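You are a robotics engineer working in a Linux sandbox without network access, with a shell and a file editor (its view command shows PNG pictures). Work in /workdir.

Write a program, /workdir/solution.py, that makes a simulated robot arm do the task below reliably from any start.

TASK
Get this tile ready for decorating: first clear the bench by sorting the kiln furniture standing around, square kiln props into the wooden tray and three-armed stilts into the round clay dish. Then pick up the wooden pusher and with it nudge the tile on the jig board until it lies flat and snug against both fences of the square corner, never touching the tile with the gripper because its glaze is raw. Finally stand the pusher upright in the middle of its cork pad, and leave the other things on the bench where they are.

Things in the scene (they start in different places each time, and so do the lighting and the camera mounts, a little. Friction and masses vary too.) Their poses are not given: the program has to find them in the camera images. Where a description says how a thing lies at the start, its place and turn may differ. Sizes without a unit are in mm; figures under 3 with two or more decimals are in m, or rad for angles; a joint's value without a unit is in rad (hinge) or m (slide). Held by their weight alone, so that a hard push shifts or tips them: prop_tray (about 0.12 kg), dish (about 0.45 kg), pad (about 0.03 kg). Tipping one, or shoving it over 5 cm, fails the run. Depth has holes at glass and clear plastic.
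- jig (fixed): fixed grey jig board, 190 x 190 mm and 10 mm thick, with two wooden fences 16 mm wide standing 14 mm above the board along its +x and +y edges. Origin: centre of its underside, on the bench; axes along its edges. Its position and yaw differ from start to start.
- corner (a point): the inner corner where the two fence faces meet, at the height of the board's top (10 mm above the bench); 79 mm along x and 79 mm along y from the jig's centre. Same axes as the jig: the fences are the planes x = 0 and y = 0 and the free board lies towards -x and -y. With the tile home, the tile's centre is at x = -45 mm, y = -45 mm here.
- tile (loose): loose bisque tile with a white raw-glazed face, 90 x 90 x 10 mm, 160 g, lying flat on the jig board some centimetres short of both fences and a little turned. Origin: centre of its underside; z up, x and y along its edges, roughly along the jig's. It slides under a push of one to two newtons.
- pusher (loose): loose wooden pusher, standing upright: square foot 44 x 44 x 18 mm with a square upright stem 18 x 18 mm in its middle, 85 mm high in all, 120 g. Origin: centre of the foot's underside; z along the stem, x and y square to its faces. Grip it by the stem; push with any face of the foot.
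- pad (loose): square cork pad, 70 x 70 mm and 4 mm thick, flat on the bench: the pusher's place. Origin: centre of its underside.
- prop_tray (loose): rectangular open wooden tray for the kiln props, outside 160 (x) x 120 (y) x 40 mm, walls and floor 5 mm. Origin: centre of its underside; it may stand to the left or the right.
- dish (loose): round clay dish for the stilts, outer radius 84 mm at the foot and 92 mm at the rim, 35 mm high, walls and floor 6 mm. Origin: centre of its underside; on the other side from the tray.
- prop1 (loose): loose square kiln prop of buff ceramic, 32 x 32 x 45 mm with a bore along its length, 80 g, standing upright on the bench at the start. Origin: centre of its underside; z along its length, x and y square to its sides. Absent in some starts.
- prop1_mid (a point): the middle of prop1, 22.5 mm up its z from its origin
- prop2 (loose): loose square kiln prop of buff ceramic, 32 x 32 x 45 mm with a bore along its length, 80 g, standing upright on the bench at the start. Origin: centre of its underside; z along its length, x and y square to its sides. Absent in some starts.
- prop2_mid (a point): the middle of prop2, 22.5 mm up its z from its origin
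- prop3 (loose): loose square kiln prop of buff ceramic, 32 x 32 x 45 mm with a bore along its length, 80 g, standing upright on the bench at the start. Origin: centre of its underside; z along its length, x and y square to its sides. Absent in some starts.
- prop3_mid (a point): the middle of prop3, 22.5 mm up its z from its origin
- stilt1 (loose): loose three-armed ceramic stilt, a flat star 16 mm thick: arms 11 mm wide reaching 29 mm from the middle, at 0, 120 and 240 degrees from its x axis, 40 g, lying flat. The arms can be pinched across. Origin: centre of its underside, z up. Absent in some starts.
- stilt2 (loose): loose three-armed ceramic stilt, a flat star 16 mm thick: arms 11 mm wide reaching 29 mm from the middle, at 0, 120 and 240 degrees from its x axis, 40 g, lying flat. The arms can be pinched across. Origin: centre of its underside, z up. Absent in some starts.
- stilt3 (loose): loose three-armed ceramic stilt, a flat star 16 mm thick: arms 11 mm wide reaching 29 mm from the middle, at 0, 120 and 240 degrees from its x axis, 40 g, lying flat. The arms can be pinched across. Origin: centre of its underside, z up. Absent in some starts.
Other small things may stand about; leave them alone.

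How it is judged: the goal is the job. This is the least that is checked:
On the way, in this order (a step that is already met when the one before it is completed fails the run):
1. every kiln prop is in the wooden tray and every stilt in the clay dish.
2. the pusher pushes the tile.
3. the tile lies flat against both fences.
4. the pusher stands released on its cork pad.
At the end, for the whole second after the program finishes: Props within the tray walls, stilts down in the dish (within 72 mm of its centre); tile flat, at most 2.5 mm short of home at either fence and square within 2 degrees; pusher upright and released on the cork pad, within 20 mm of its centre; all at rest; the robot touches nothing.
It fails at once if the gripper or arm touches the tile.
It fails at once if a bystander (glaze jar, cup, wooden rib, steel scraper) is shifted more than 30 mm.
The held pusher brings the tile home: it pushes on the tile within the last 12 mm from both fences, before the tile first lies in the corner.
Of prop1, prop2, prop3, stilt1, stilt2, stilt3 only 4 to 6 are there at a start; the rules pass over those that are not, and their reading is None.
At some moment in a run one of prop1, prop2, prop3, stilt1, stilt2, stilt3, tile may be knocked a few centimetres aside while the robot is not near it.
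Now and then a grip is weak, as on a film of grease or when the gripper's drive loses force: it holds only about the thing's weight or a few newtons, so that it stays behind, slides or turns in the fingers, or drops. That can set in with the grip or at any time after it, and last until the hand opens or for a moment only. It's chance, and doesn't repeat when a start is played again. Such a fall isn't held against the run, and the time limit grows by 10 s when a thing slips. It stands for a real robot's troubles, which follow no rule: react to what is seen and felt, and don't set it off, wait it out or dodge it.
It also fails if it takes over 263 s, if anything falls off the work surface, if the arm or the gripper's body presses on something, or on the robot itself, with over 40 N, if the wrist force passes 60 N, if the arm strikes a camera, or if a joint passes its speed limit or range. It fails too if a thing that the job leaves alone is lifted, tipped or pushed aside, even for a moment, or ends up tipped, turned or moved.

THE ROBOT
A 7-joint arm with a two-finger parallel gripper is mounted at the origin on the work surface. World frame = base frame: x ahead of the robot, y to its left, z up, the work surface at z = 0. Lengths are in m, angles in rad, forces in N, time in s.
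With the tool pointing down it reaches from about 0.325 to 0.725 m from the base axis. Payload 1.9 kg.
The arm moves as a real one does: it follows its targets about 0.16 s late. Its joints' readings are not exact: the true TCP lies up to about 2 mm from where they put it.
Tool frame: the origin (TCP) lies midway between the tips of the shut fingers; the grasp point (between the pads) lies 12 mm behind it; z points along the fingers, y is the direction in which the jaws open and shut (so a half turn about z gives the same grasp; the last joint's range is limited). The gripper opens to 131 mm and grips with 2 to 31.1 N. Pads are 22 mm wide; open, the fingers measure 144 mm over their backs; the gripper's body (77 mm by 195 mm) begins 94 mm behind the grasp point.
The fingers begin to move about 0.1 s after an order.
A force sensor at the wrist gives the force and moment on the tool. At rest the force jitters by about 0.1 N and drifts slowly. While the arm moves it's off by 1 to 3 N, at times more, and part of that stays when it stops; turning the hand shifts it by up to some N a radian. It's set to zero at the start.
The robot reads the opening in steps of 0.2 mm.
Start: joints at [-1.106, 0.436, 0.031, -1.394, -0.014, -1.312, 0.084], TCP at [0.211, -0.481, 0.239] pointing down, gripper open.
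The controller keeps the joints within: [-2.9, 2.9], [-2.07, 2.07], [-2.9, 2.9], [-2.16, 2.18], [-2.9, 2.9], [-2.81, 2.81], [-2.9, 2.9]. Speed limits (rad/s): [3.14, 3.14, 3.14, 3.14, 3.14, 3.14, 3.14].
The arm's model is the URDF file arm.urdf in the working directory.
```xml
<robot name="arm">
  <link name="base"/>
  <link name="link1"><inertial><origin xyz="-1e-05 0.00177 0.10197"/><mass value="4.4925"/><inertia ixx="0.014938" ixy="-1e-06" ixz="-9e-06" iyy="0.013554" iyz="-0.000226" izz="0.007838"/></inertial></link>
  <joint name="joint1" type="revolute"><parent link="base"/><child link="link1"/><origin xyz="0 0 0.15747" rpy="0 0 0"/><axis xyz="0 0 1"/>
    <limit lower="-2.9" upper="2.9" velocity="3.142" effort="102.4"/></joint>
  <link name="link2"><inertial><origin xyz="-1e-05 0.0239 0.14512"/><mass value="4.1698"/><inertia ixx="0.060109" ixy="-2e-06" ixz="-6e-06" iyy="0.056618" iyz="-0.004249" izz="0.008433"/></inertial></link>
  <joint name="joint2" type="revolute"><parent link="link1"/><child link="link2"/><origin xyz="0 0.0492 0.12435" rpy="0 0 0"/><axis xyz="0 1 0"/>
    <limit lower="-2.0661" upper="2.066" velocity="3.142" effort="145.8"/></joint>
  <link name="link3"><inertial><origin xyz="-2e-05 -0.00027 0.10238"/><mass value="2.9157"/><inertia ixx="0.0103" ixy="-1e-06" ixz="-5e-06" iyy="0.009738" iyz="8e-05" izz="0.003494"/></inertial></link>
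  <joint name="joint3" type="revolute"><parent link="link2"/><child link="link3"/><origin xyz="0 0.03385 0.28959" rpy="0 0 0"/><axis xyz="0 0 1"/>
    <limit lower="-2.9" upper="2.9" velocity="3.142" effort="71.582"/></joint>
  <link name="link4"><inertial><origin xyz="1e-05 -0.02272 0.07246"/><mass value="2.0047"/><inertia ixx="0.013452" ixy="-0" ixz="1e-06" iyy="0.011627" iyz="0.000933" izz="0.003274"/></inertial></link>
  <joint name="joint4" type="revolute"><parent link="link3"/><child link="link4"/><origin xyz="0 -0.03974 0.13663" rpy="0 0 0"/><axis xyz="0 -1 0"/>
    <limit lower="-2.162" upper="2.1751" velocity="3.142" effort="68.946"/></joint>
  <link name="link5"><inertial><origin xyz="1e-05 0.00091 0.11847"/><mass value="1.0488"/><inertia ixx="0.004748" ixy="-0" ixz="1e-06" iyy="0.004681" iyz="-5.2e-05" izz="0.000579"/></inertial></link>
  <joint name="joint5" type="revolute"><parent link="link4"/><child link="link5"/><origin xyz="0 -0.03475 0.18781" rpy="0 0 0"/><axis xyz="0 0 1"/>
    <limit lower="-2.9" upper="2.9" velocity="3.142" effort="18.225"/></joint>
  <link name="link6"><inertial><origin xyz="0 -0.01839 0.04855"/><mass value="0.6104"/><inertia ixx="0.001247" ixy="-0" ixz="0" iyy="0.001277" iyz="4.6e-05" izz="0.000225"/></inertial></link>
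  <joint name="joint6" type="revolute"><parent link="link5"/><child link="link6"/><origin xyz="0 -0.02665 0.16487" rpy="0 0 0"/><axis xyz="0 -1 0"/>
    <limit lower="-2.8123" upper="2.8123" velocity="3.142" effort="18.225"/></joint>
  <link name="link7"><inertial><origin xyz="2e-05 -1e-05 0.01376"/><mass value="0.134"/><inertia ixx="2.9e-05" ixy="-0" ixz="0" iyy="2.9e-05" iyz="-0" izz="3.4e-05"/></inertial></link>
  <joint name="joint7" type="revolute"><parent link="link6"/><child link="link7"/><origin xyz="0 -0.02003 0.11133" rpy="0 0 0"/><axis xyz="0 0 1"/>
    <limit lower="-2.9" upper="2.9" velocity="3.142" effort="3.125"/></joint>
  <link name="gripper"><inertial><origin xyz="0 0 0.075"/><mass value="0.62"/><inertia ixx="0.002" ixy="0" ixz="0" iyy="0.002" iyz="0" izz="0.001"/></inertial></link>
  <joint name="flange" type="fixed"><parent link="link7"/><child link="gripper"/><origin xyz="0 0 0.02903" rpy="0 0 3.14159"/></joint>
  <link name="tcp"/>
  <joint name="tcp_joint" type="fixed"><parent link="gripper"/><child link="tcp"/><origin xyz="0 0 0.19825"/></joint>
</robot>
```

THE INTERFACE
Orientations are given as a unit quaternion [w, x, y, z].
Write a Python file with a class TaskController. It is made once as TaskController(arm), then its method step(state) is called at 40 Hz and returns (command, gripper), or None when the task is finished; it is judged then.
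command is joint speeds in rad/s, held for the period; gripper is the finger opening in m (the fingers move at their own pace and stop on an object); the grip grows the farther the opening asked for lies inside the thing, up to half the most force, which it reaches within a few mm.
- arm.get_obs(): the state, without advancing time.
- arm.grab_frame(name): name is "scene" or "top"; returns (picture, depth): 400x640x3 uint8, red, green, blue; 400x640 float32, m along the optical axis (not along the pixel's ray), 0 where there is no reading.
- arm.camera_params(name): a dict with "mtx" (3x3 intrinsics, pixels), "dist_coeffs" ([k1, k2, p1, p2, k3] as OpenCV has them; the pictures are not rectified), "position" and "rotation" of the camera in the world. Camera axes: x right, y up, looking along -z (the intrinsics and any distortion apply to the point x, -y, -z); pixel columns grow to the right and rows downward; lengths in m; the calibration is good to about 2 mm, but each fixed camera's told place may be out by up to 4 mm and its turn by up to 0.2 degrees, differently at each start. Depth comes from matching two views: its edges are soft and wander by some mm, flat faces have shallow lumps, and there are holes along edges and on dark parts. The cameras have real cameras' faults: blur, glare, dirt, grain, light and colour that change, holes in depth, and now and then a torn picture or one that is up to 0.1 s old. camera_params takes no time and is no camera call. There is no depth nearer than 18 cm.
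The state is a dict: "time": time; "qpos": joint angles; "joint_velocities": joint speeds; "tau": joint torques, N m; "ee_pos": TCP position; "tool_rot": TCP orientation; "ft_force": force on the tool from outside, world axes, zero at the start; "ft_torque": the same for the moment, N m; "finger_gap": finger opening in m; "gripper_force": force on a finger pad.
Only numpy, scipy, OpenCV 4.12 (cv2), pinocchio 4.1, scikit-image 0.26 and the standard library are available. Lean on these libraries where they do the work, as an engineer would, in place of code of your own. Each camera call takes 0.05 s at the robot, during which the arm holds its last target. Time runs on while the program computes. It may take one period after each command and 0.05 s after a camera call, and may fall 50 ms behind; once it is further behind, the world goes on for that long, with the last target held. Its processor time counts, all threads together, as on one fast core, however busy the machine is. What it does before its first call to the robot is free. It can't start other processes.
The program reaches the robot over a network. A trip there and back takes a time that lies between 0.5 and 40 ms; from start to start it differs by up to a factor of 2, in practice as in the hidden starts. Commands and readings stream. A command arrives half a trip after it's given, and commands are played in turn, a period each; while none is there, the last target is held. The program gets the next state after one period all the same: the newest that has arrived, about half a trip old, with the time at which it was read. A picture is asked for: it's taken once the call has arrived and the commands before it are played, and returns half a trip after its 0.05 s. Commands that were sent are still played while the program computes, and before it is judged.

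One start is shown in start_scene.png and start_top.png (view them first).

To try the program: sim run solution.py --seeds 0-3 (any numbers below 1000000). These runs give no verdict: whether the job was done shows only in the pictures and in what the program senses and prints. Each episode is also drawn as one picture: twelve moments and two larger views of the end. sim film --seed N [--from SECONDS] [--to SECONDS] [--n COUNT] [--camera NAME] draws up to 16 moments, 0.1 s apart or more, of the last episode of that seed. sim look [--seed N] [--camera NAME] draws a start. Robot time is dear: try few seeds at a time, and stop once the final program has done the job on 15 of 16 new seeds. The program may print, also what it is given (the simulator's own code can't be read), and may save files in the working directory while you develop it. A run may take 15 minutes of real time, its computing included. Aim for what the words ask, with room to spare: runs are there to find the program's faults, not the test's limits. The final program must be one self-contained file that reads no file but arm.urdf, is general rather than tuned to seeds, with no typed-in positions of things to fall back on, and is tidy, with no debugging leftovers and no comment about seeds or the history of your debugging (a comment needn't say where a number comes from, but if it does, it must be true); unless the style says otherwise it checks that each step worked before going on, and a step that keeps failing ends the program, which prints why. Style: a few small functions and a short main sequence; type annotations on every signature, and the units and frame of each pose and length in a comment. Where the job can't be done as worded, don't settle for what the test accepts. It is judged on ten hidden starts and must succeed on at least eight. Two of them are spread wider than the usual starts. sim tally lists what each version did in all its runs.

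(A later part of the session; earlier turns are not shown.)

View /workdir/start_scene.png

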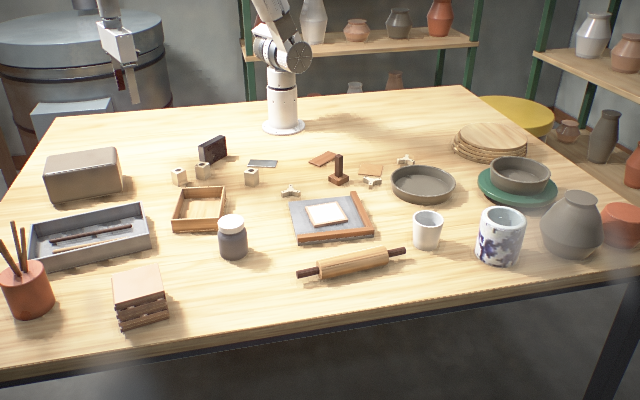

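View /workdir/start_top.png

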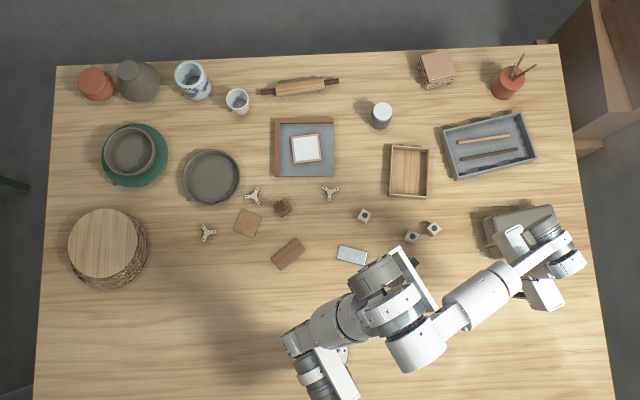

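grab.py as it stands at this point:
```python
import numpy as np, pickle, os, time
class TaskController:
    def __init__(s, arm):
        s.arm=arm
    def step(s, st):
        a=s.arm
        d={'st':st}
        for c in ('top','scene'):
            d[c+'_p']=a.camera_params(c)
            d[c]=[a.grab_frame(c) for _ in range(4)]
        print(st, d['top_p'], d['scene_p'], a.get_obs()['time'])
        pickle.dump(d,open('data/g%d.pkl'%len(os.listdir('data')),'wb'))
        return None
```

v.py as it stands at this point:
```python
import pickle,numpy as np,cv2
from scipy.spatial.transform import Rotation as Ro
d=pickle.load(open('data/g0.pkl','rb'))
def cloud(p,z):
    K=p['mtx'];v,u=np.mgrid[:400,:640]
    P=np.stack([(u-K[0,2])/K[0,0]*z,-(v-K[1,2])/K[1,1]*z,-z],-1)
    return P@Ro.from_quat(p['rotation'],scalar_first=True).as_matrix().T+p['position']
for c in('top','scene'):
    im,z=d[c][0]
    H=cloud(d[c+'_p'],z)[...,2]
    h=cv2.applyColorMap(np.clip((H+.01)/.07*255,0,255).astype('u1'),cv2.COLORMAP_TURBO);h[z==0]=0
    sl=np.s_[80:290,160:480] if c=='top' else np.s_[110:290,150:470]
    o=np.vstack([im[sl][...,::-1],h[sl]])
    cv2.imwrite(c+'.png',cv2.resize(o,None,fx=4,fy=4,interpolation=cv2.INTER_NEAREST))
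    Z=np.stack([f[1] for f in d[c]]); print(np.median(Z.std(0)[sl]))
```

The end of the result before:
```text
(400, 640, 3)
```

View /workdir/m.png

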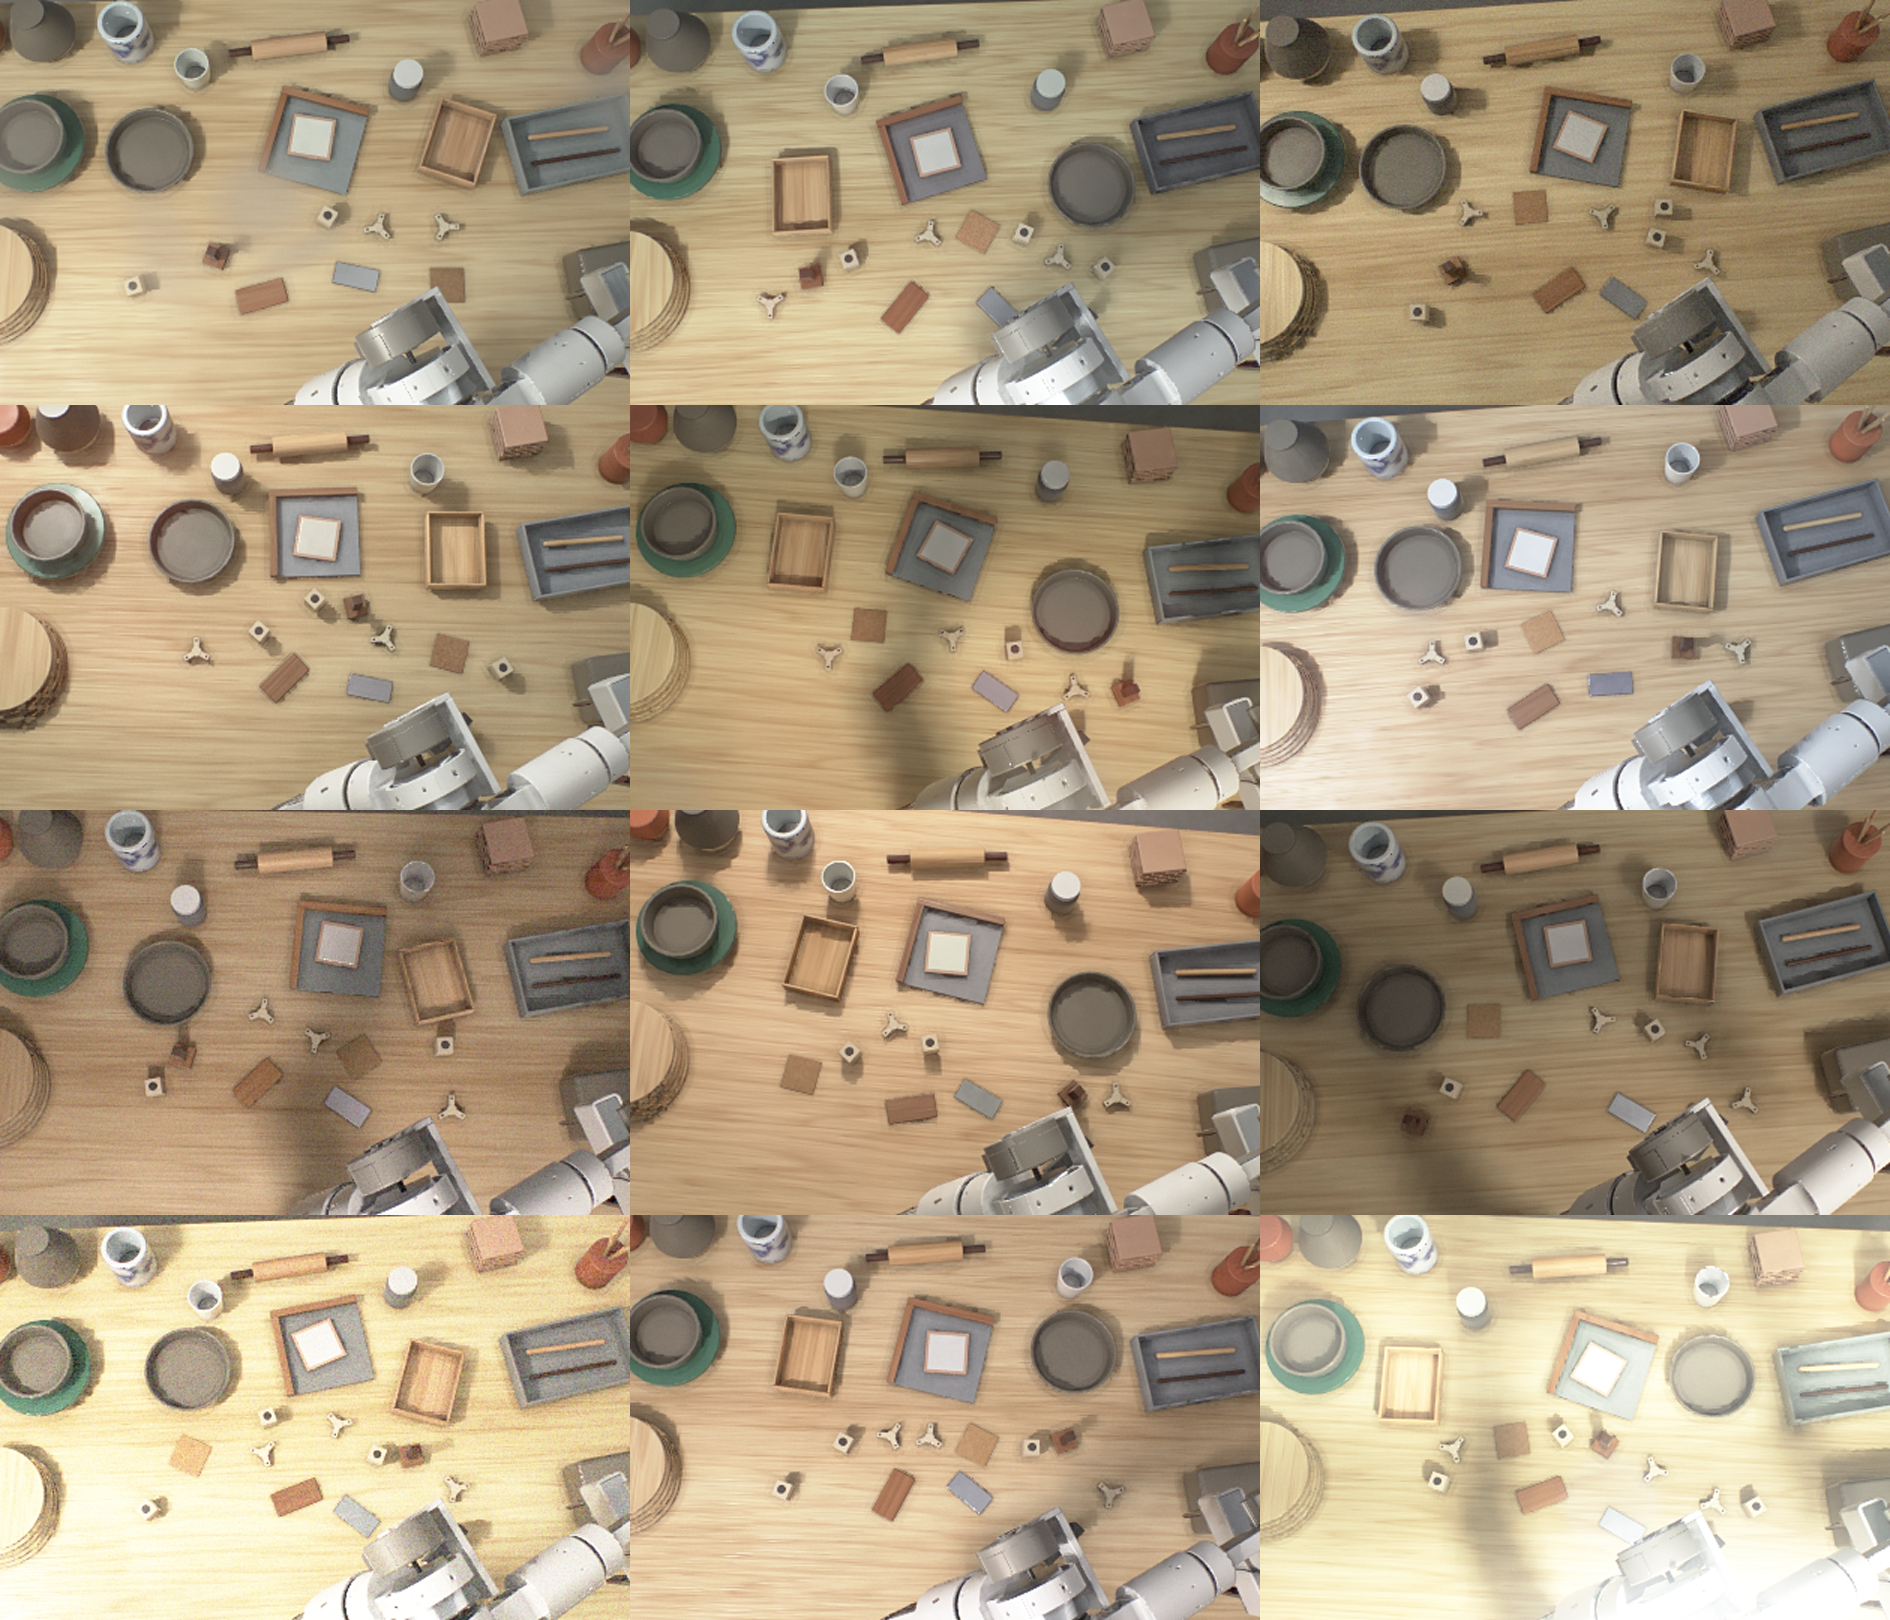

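```bash
cd /workdir; rm data/*; cat > grab.py <<'E'
import numpy as np, pickle, os, time
class TaskController:
    def __init__(s, arm):
        s.arm=arm; s.g=s.run(); s.log=[]
    def run(s):
        a=s.arm
        n=40
        for k in range(n):
            v=np.zeros(7); v[0]=-0.5*np.pi/2*np.sin(np.pi*(k+.5)/n); yield v,0.06
        for k in range(16): yield np.zeros(7),0.06
        d={'log':s.log}
        for c in ('top','scene'):
            d[c+'_p']=a.camera_params(c)
            d[c]=[a.grab_frame(c) for _ in range(5)]
        pickle.dump(d,open('data/g_%.5f.pkl'%d['top_p']['position'][0],'wb'))
        print('%.5f'%d['top_p']['position'][0])
    def step(s, st):
        s.log.append(st)
        return next(s.g,None)
E
sim run grab.py --seeds 0-23 > o.txt; tail -5 o.txt; python - <<'E'
import re,os
t=open('o.txt').read()
for s,x in re.findall(r'seed (\d+):.*?printed:\s+([\d.]+)',t,re.S): os.rename(f'data/g_{x}.pkl',f'data/s{s}.pkl')
import pickle,numpy as np
np.set_printoptions(precision=4,suppress=True,linewidth=170)
d=pickle.load(open('data/s0.pkl','rb'))
for s in d['log'][::2]: print(round(s['time'],3),s['qpos'][[0,1,3]],s['ee_pos'],s['ft_force'],s['finger_gap'])
E
```

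```text
seed 20 drawn, picture: /workdir/pics/film_26_20.png
seed 21 drawn, picture: /workdir/pics/film_26_21.png
seed 22 drawn, picture: /workdir/pics/film_26_22.png
seed 23 drawn, picture: /workdir/pics/film_26_23.png
24 run
0.0 [-1.1063  0.4449 -1.4   ] [ 0.2103 -0.4776  0.2314] [0. 0. 0.] 0.131272
0.05 [-1.1063  0.4445 -1.3998] [ 0.2103 -0.4777  0.2317] [ 0.1275 -0.0674  0.2835] 0.131272
0.1 [-1.1064  0.4448 -1.4   ] [ 0.2103 -0.4776  0.2315] [-0.0934 -0.0894  0.1225] 0.131272
0.15 [-1.1076  0.4449 -1.4001] [ 0.2101 -0.4777  0.2314] [ 0.6704  0.4324 -0.1122] 0.126636
0.2 [-1.1125  0.4439 -1.3994] [ 0.2082 -0.479   0.2321] [ 0.3069  1.3325 -0.058 ] 0.117852
0.25 [-1.123   0.4421 -1.398 ] [ 0.2032 -0.4819  0.2335] [ 1.3973  0.8012 -0.0693] 0.107848
0.3 [-1.1389  0.4404 -1.3967] [ 0.1956 -0.4857  0.2349] [0.4842 0.5938 0.9059] 0.097356
0.35 [-1.1596  0.4394 -1.3962] [ 0.1855 -0.4899  0.2355] [1.0522 2.5769 1.5259] 0.086864
0.4 [-1.1849  0.4393 -1.3963] [ 0.173  -0.4944  0.2356] [-0.408   0.1398  1.0275] 0.076128
0.45 [-1.2143  0.4395 -1.3964] [ 0.1583 -0.4993  0.2355] [1.8473 0.2866 1.2815] 0.066368
0.5 [-1.2473  0.4395 -1.3963] [ 0.1416 -0.5043  0.2355] [0.9905 0.0846 0.825 ] 0.06222
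0.55 [-1.283   0.4394 -1.3963] [ 0.1233 -0.5091  0.2356] [ 1.0467  0.5119 -2.0214] 0.060756
0.6 [-1.3205  0.4395 -1.3963] [ 0.1039 -0.5133  0.2355] [-0.2898 -0.5396 -0.0459] 0.060268
0.65 [-1.3589  0.4396 -1.3963] [ 0.0839 -0.517   0.2355] [0.6186 1.3831 0.0366] 0.060024
0.7 [-1.3973  0.4395 -1.3963] [ 0.0638 -0.5198  0.2356] [-0.2017 -0.8199  0.2264] 0.060024
0.75 [-1.4347  0.4396 -1.3963] [ 0.0441 -0.5218  0.2356] [-1.4698 -2.4102  1.1686] 0.060024
0.8 [-1.4702  0.4396 -1.3964] [ 0.0253 -0.523   0.2356] [ 0.3715 -0.4832 -1.148 ] 0.060024
0.85 [-1.5029  0.4396 -1.3964] [ 0.008  -0.5236  0.2356] [ 1.5241 -2.5242  0.2361] 0.060024
0.9 [-1.532   0.4395 -1.3963] [-0.0075 -0.5236  0.2357] [ 0.3364 -1.938  -0.4398] 0.060024
0.95 [-1.5569  0.4395 -1.3964] [-0.0206 -0.5232  0.2357] [ 0.5966 -2.0025 -1.0128] 0.060024
1.0 [-1.5768  0.4396 -1.3964] [-0.0312 -0.5226  0.2356] [ 1.5934 -0.6993 -0.8474] 0.060024
1.05 [-1.5914  0.4395 -1.3964] [-0.0389 -0.5221  0.2357] [ 1.2241 -0.7497  0.3223] 0.060024
1.1 [-1.6001  0.4394 -1.3963] [-0.0434 -0.5218  0.2358] [ 1.3713 -0.9289 -0.3372] 0.060024
1.15 [-1.6037  0.4388 -1.3959] [-0.0449 -0.5219  0.2362] [ 2.1031 -0.9377 -0.2452] 0.060024
1.2 [-1.6047  0.4379 -1.3953] [-0.0452 -0.5222  0.2368] [ 2.5703 -0.6045 -0.2302] 0.060024
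1.25 [-1.605   0.4372 -1.3948] [-0.0452 -0.5225  0.2373] [ 2.1695 -1.0383 -0.0402] 0.060024
1.3 [-1.6051  0.4368 -1.3946] [-0.0451 -0.5226  0.2377] [ 2.041  -1.1502 -0.0315] 0.060024
1.35 [-1.605   0.4365 -1.3944] [-0.045  -0.5227  0.2379] [ 2.2327 -1.0245 -0.2011] 0.060024
1.4 [-1.605   0.4362 -1.3943] [-0.045  -0.5228  0.238 ] [ 2.2927 -0.7567 -0.2234] 0.060024
```

```bash
cd /workdir; cat > v.py <<'E'
import pickle,numpy as np,cv2,sys
from scipy.spatial.transform import Rotation as Ro
def ortho(p,im,z,res=.002,X=(.15,.85),Y=(-.55,.55)):
    R=Ro.from_quat(p['rotation'],scalar_first=True).as_matrix()
    M=p['mtx']@np.diag([1,-1,-1])@R.T
    A=np.array([[0,-res,X[1]],[-res,0,Y[1]],[0,0,z]]);A[:,2]-=p['position']
    return cv2.warpPerspective(im,M@A,(int((Y[1]-Y[0])/res),int((X[1]-X[0])/res)),flags=cv2.INTER_CUBIC|cv2.WARP_INVERSE_MAP)
if __name__=='__main__':
  for b in range(2):
    I=[];J=[]
    for s in range(12*b,12*b+12):
        d=pickle.load(open(f'data/s{s}.pkl','rb'))
        im=np.median([f[0] for f in d['top']],0).astype('u1')
        o=ortho(d['top_p'],im,0.01,.00175)[...,::-1].copy();cv2.putText(o,str(s),(5,390),0,1,(0,0,255),2);I.append(o)
        im=np.median([f[0] for f in d['scene']],0).astype('u1')
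        J.append(cv2.resize(im[100:290,110:530,::-1],None,fx=1.5,fy=1.5,interpolation=cv2.INTER_CUBIC))
    cv2.imwrite(f'm{b}.png',np.vstack([np.hstack(I[k:k+3]) for k in range(0,12,3)]))
    cv2.imwrite(f'n{b}.png',np.vstack([np.hstack(J[k:k+3]) for k in range(0,12,3)]))
E
python v.py
```

View /workdir/m1.png

View /workdir/n0.png

View /workdir/pics/film_26_20.png

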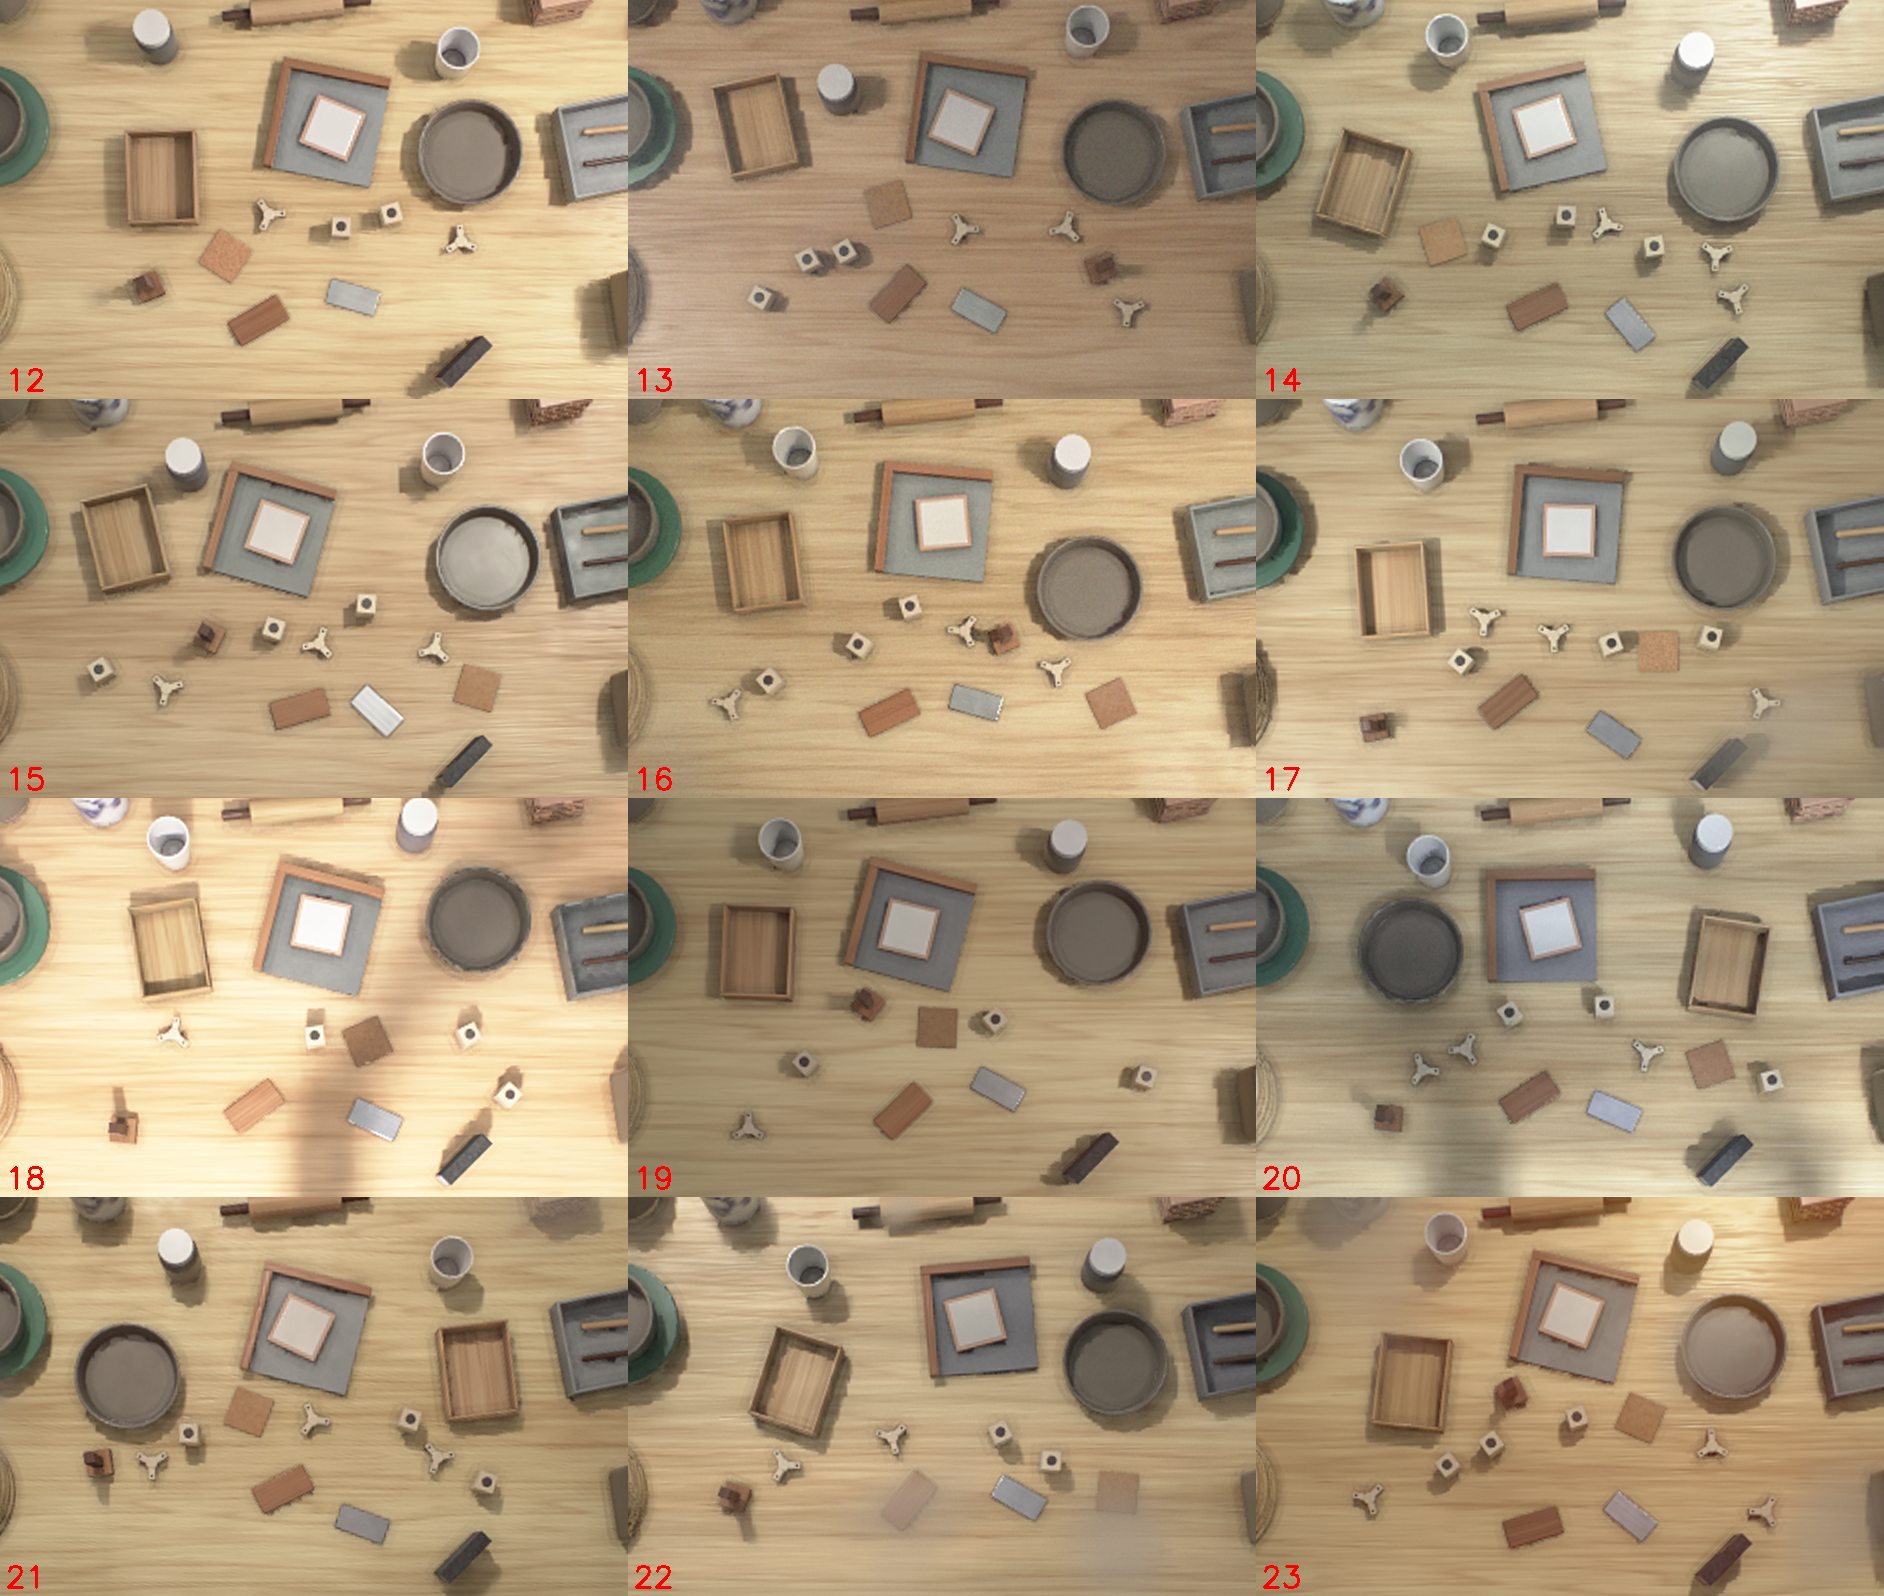

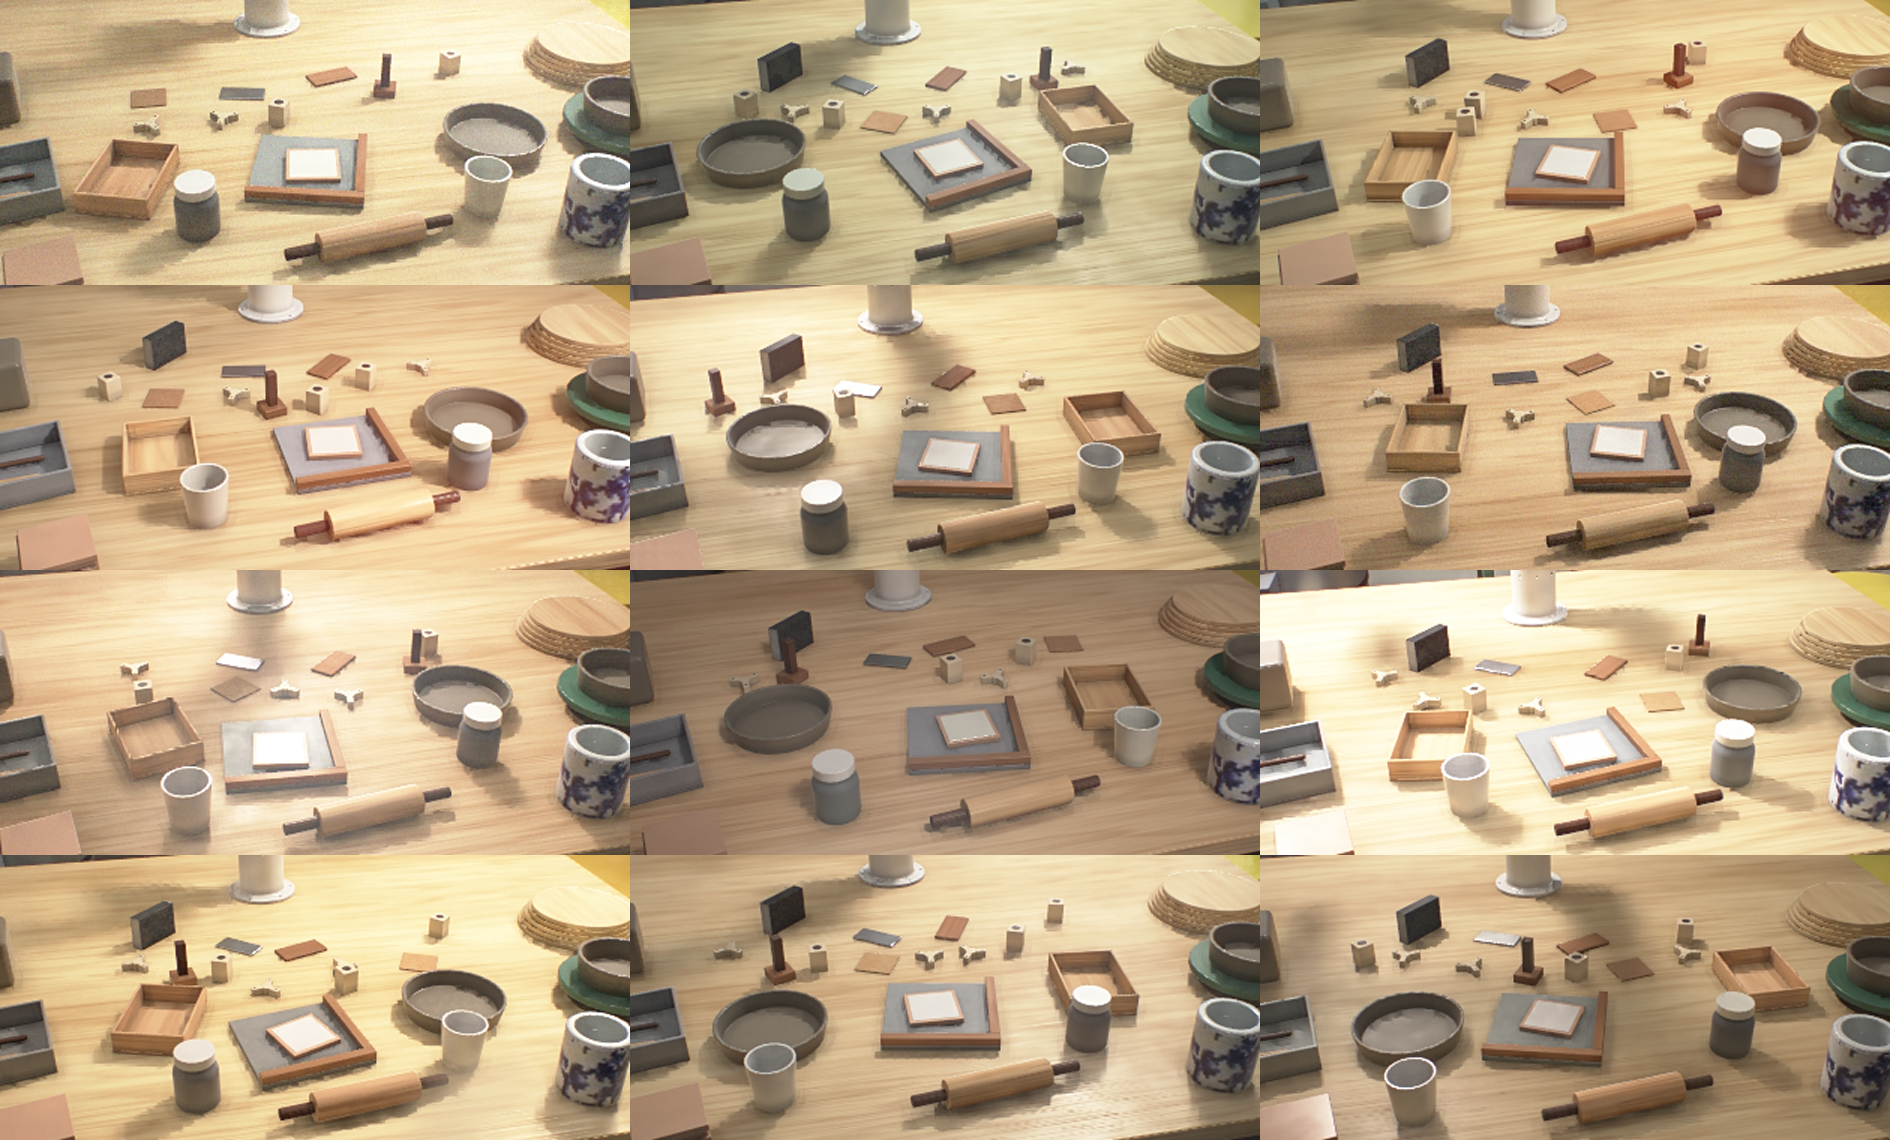

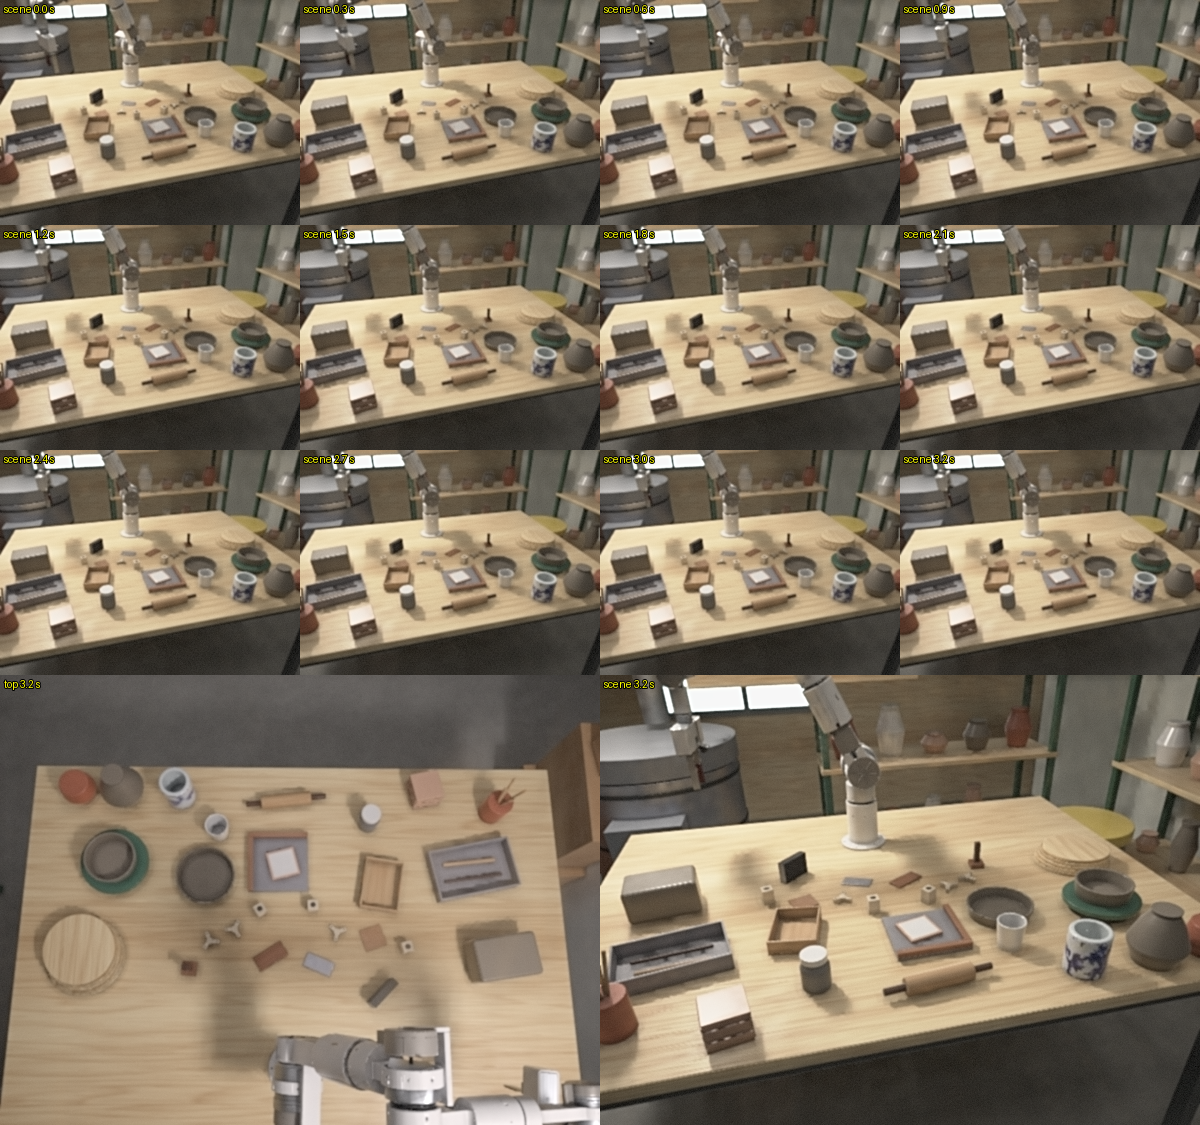

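```bash
cd /workdir; cat > v2.py <<'E'
from v import *
I=[]
for s in (12,16,18,6):
    d=pickle.load(open(f'data/s{s}.pkl','rb'))
    im=np.median([f[0] for f in d['top']],0).astype('u1')
    I.append(ortho(d['top_p'],im,0.016,.0005,(.32,.56),(-.42,.42))[...,::-1])
cv2.imwrite('m.png',np.vstack(I))
E
python v2.py
```

View /workdir/m.png

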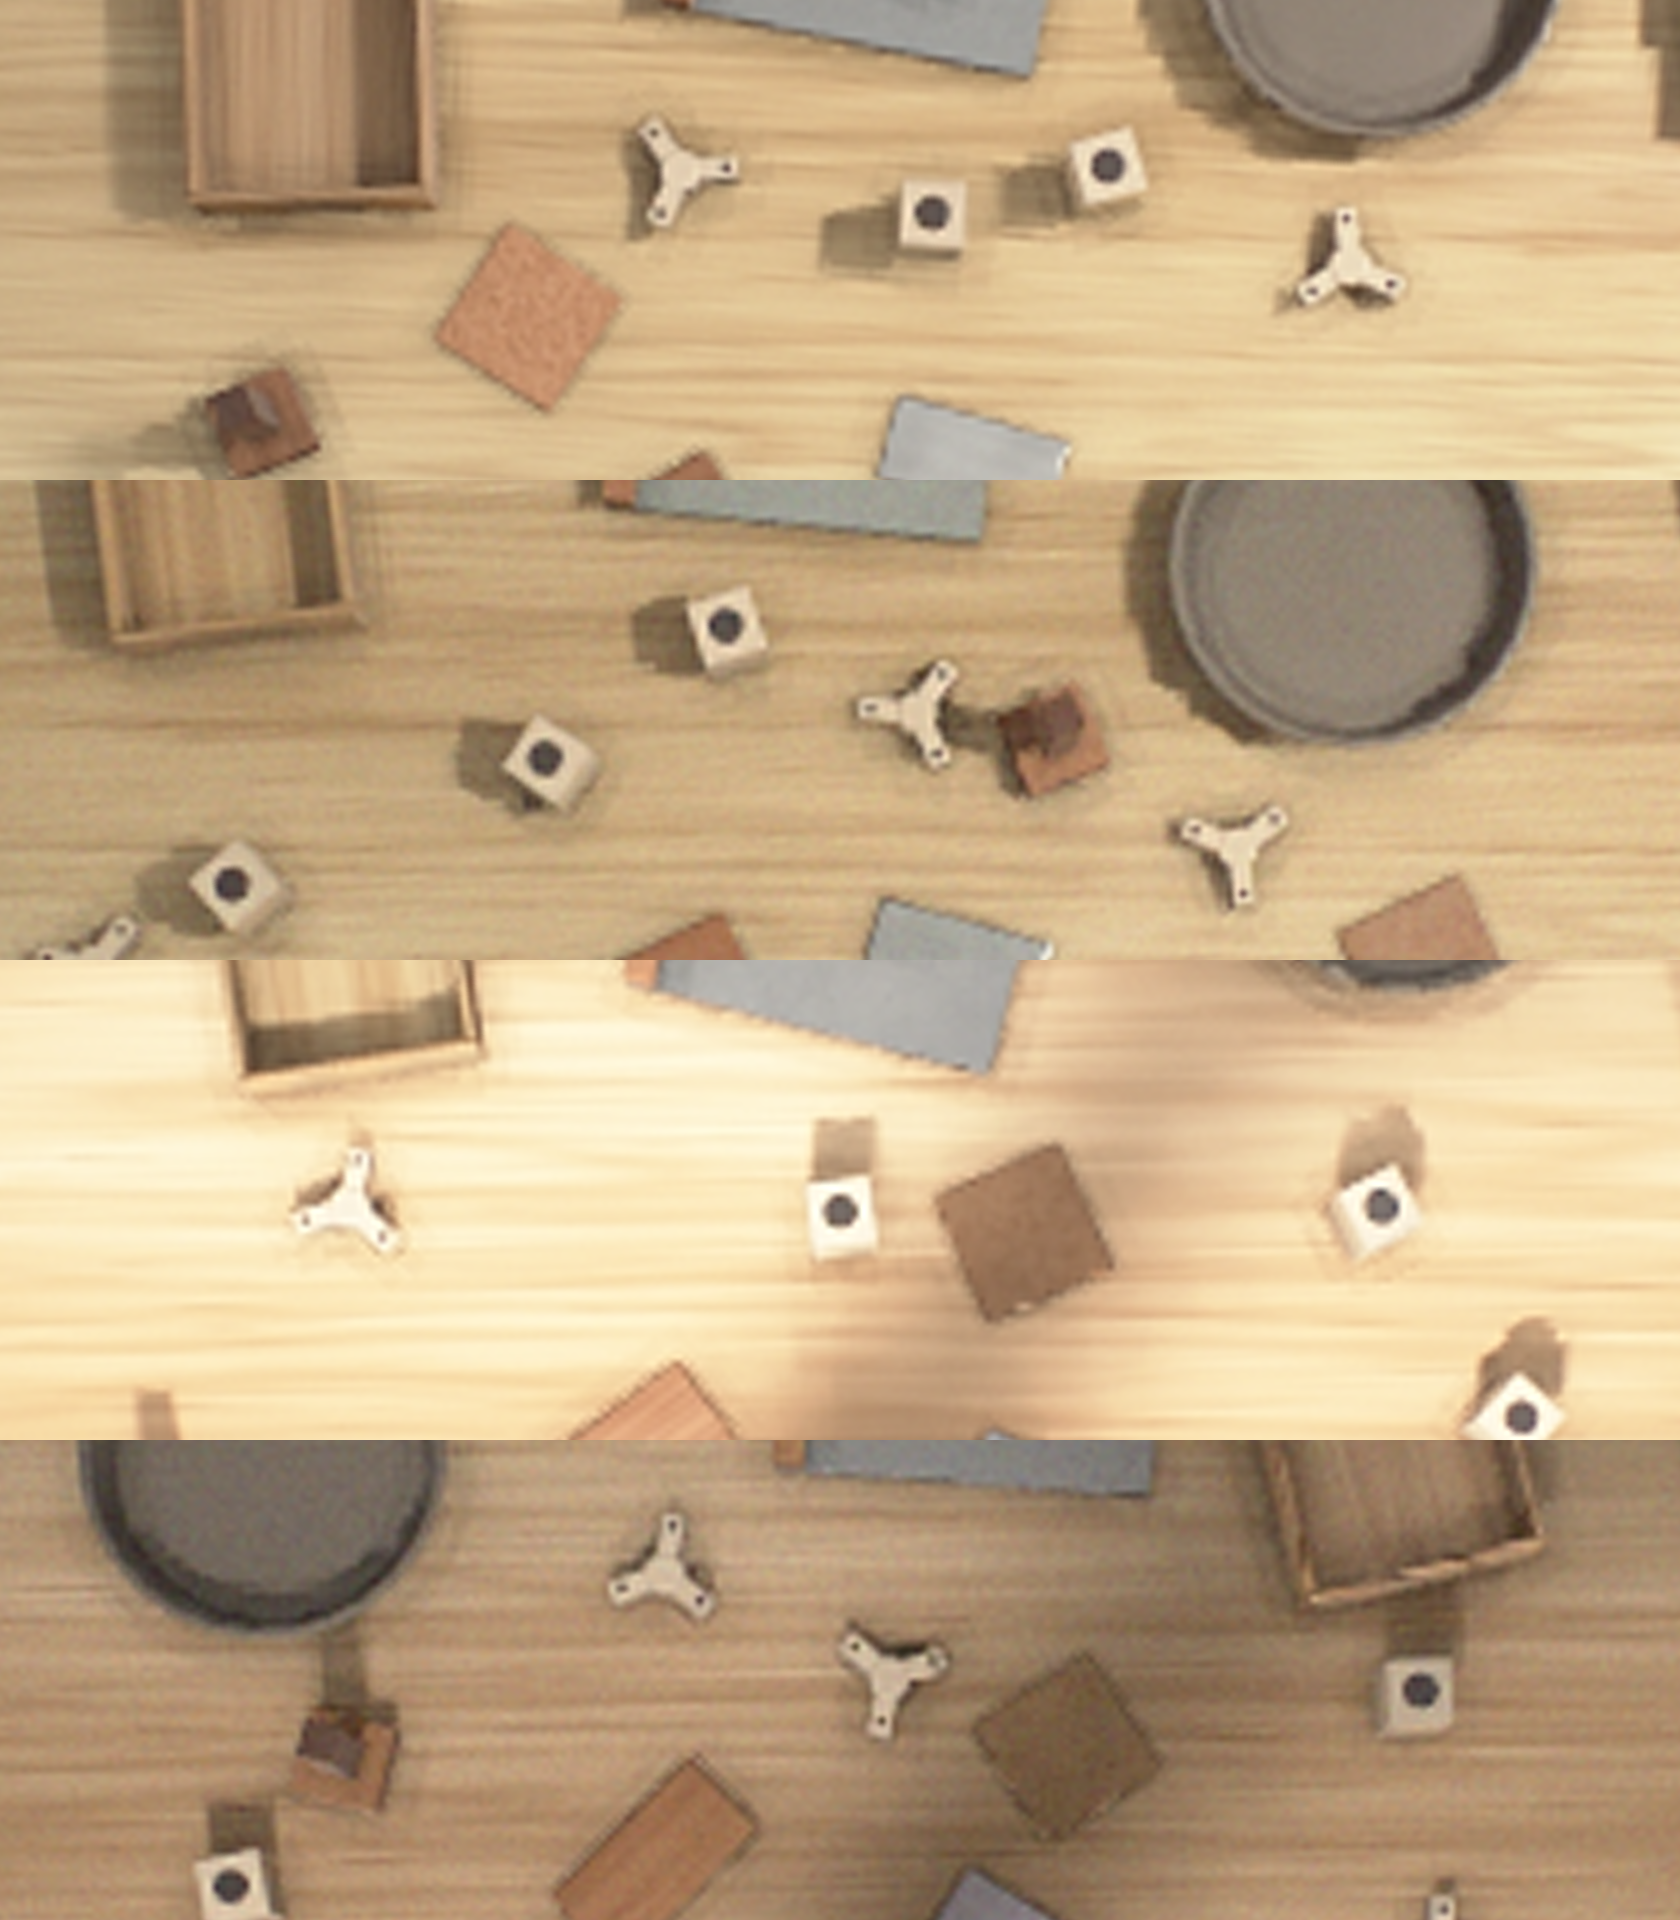

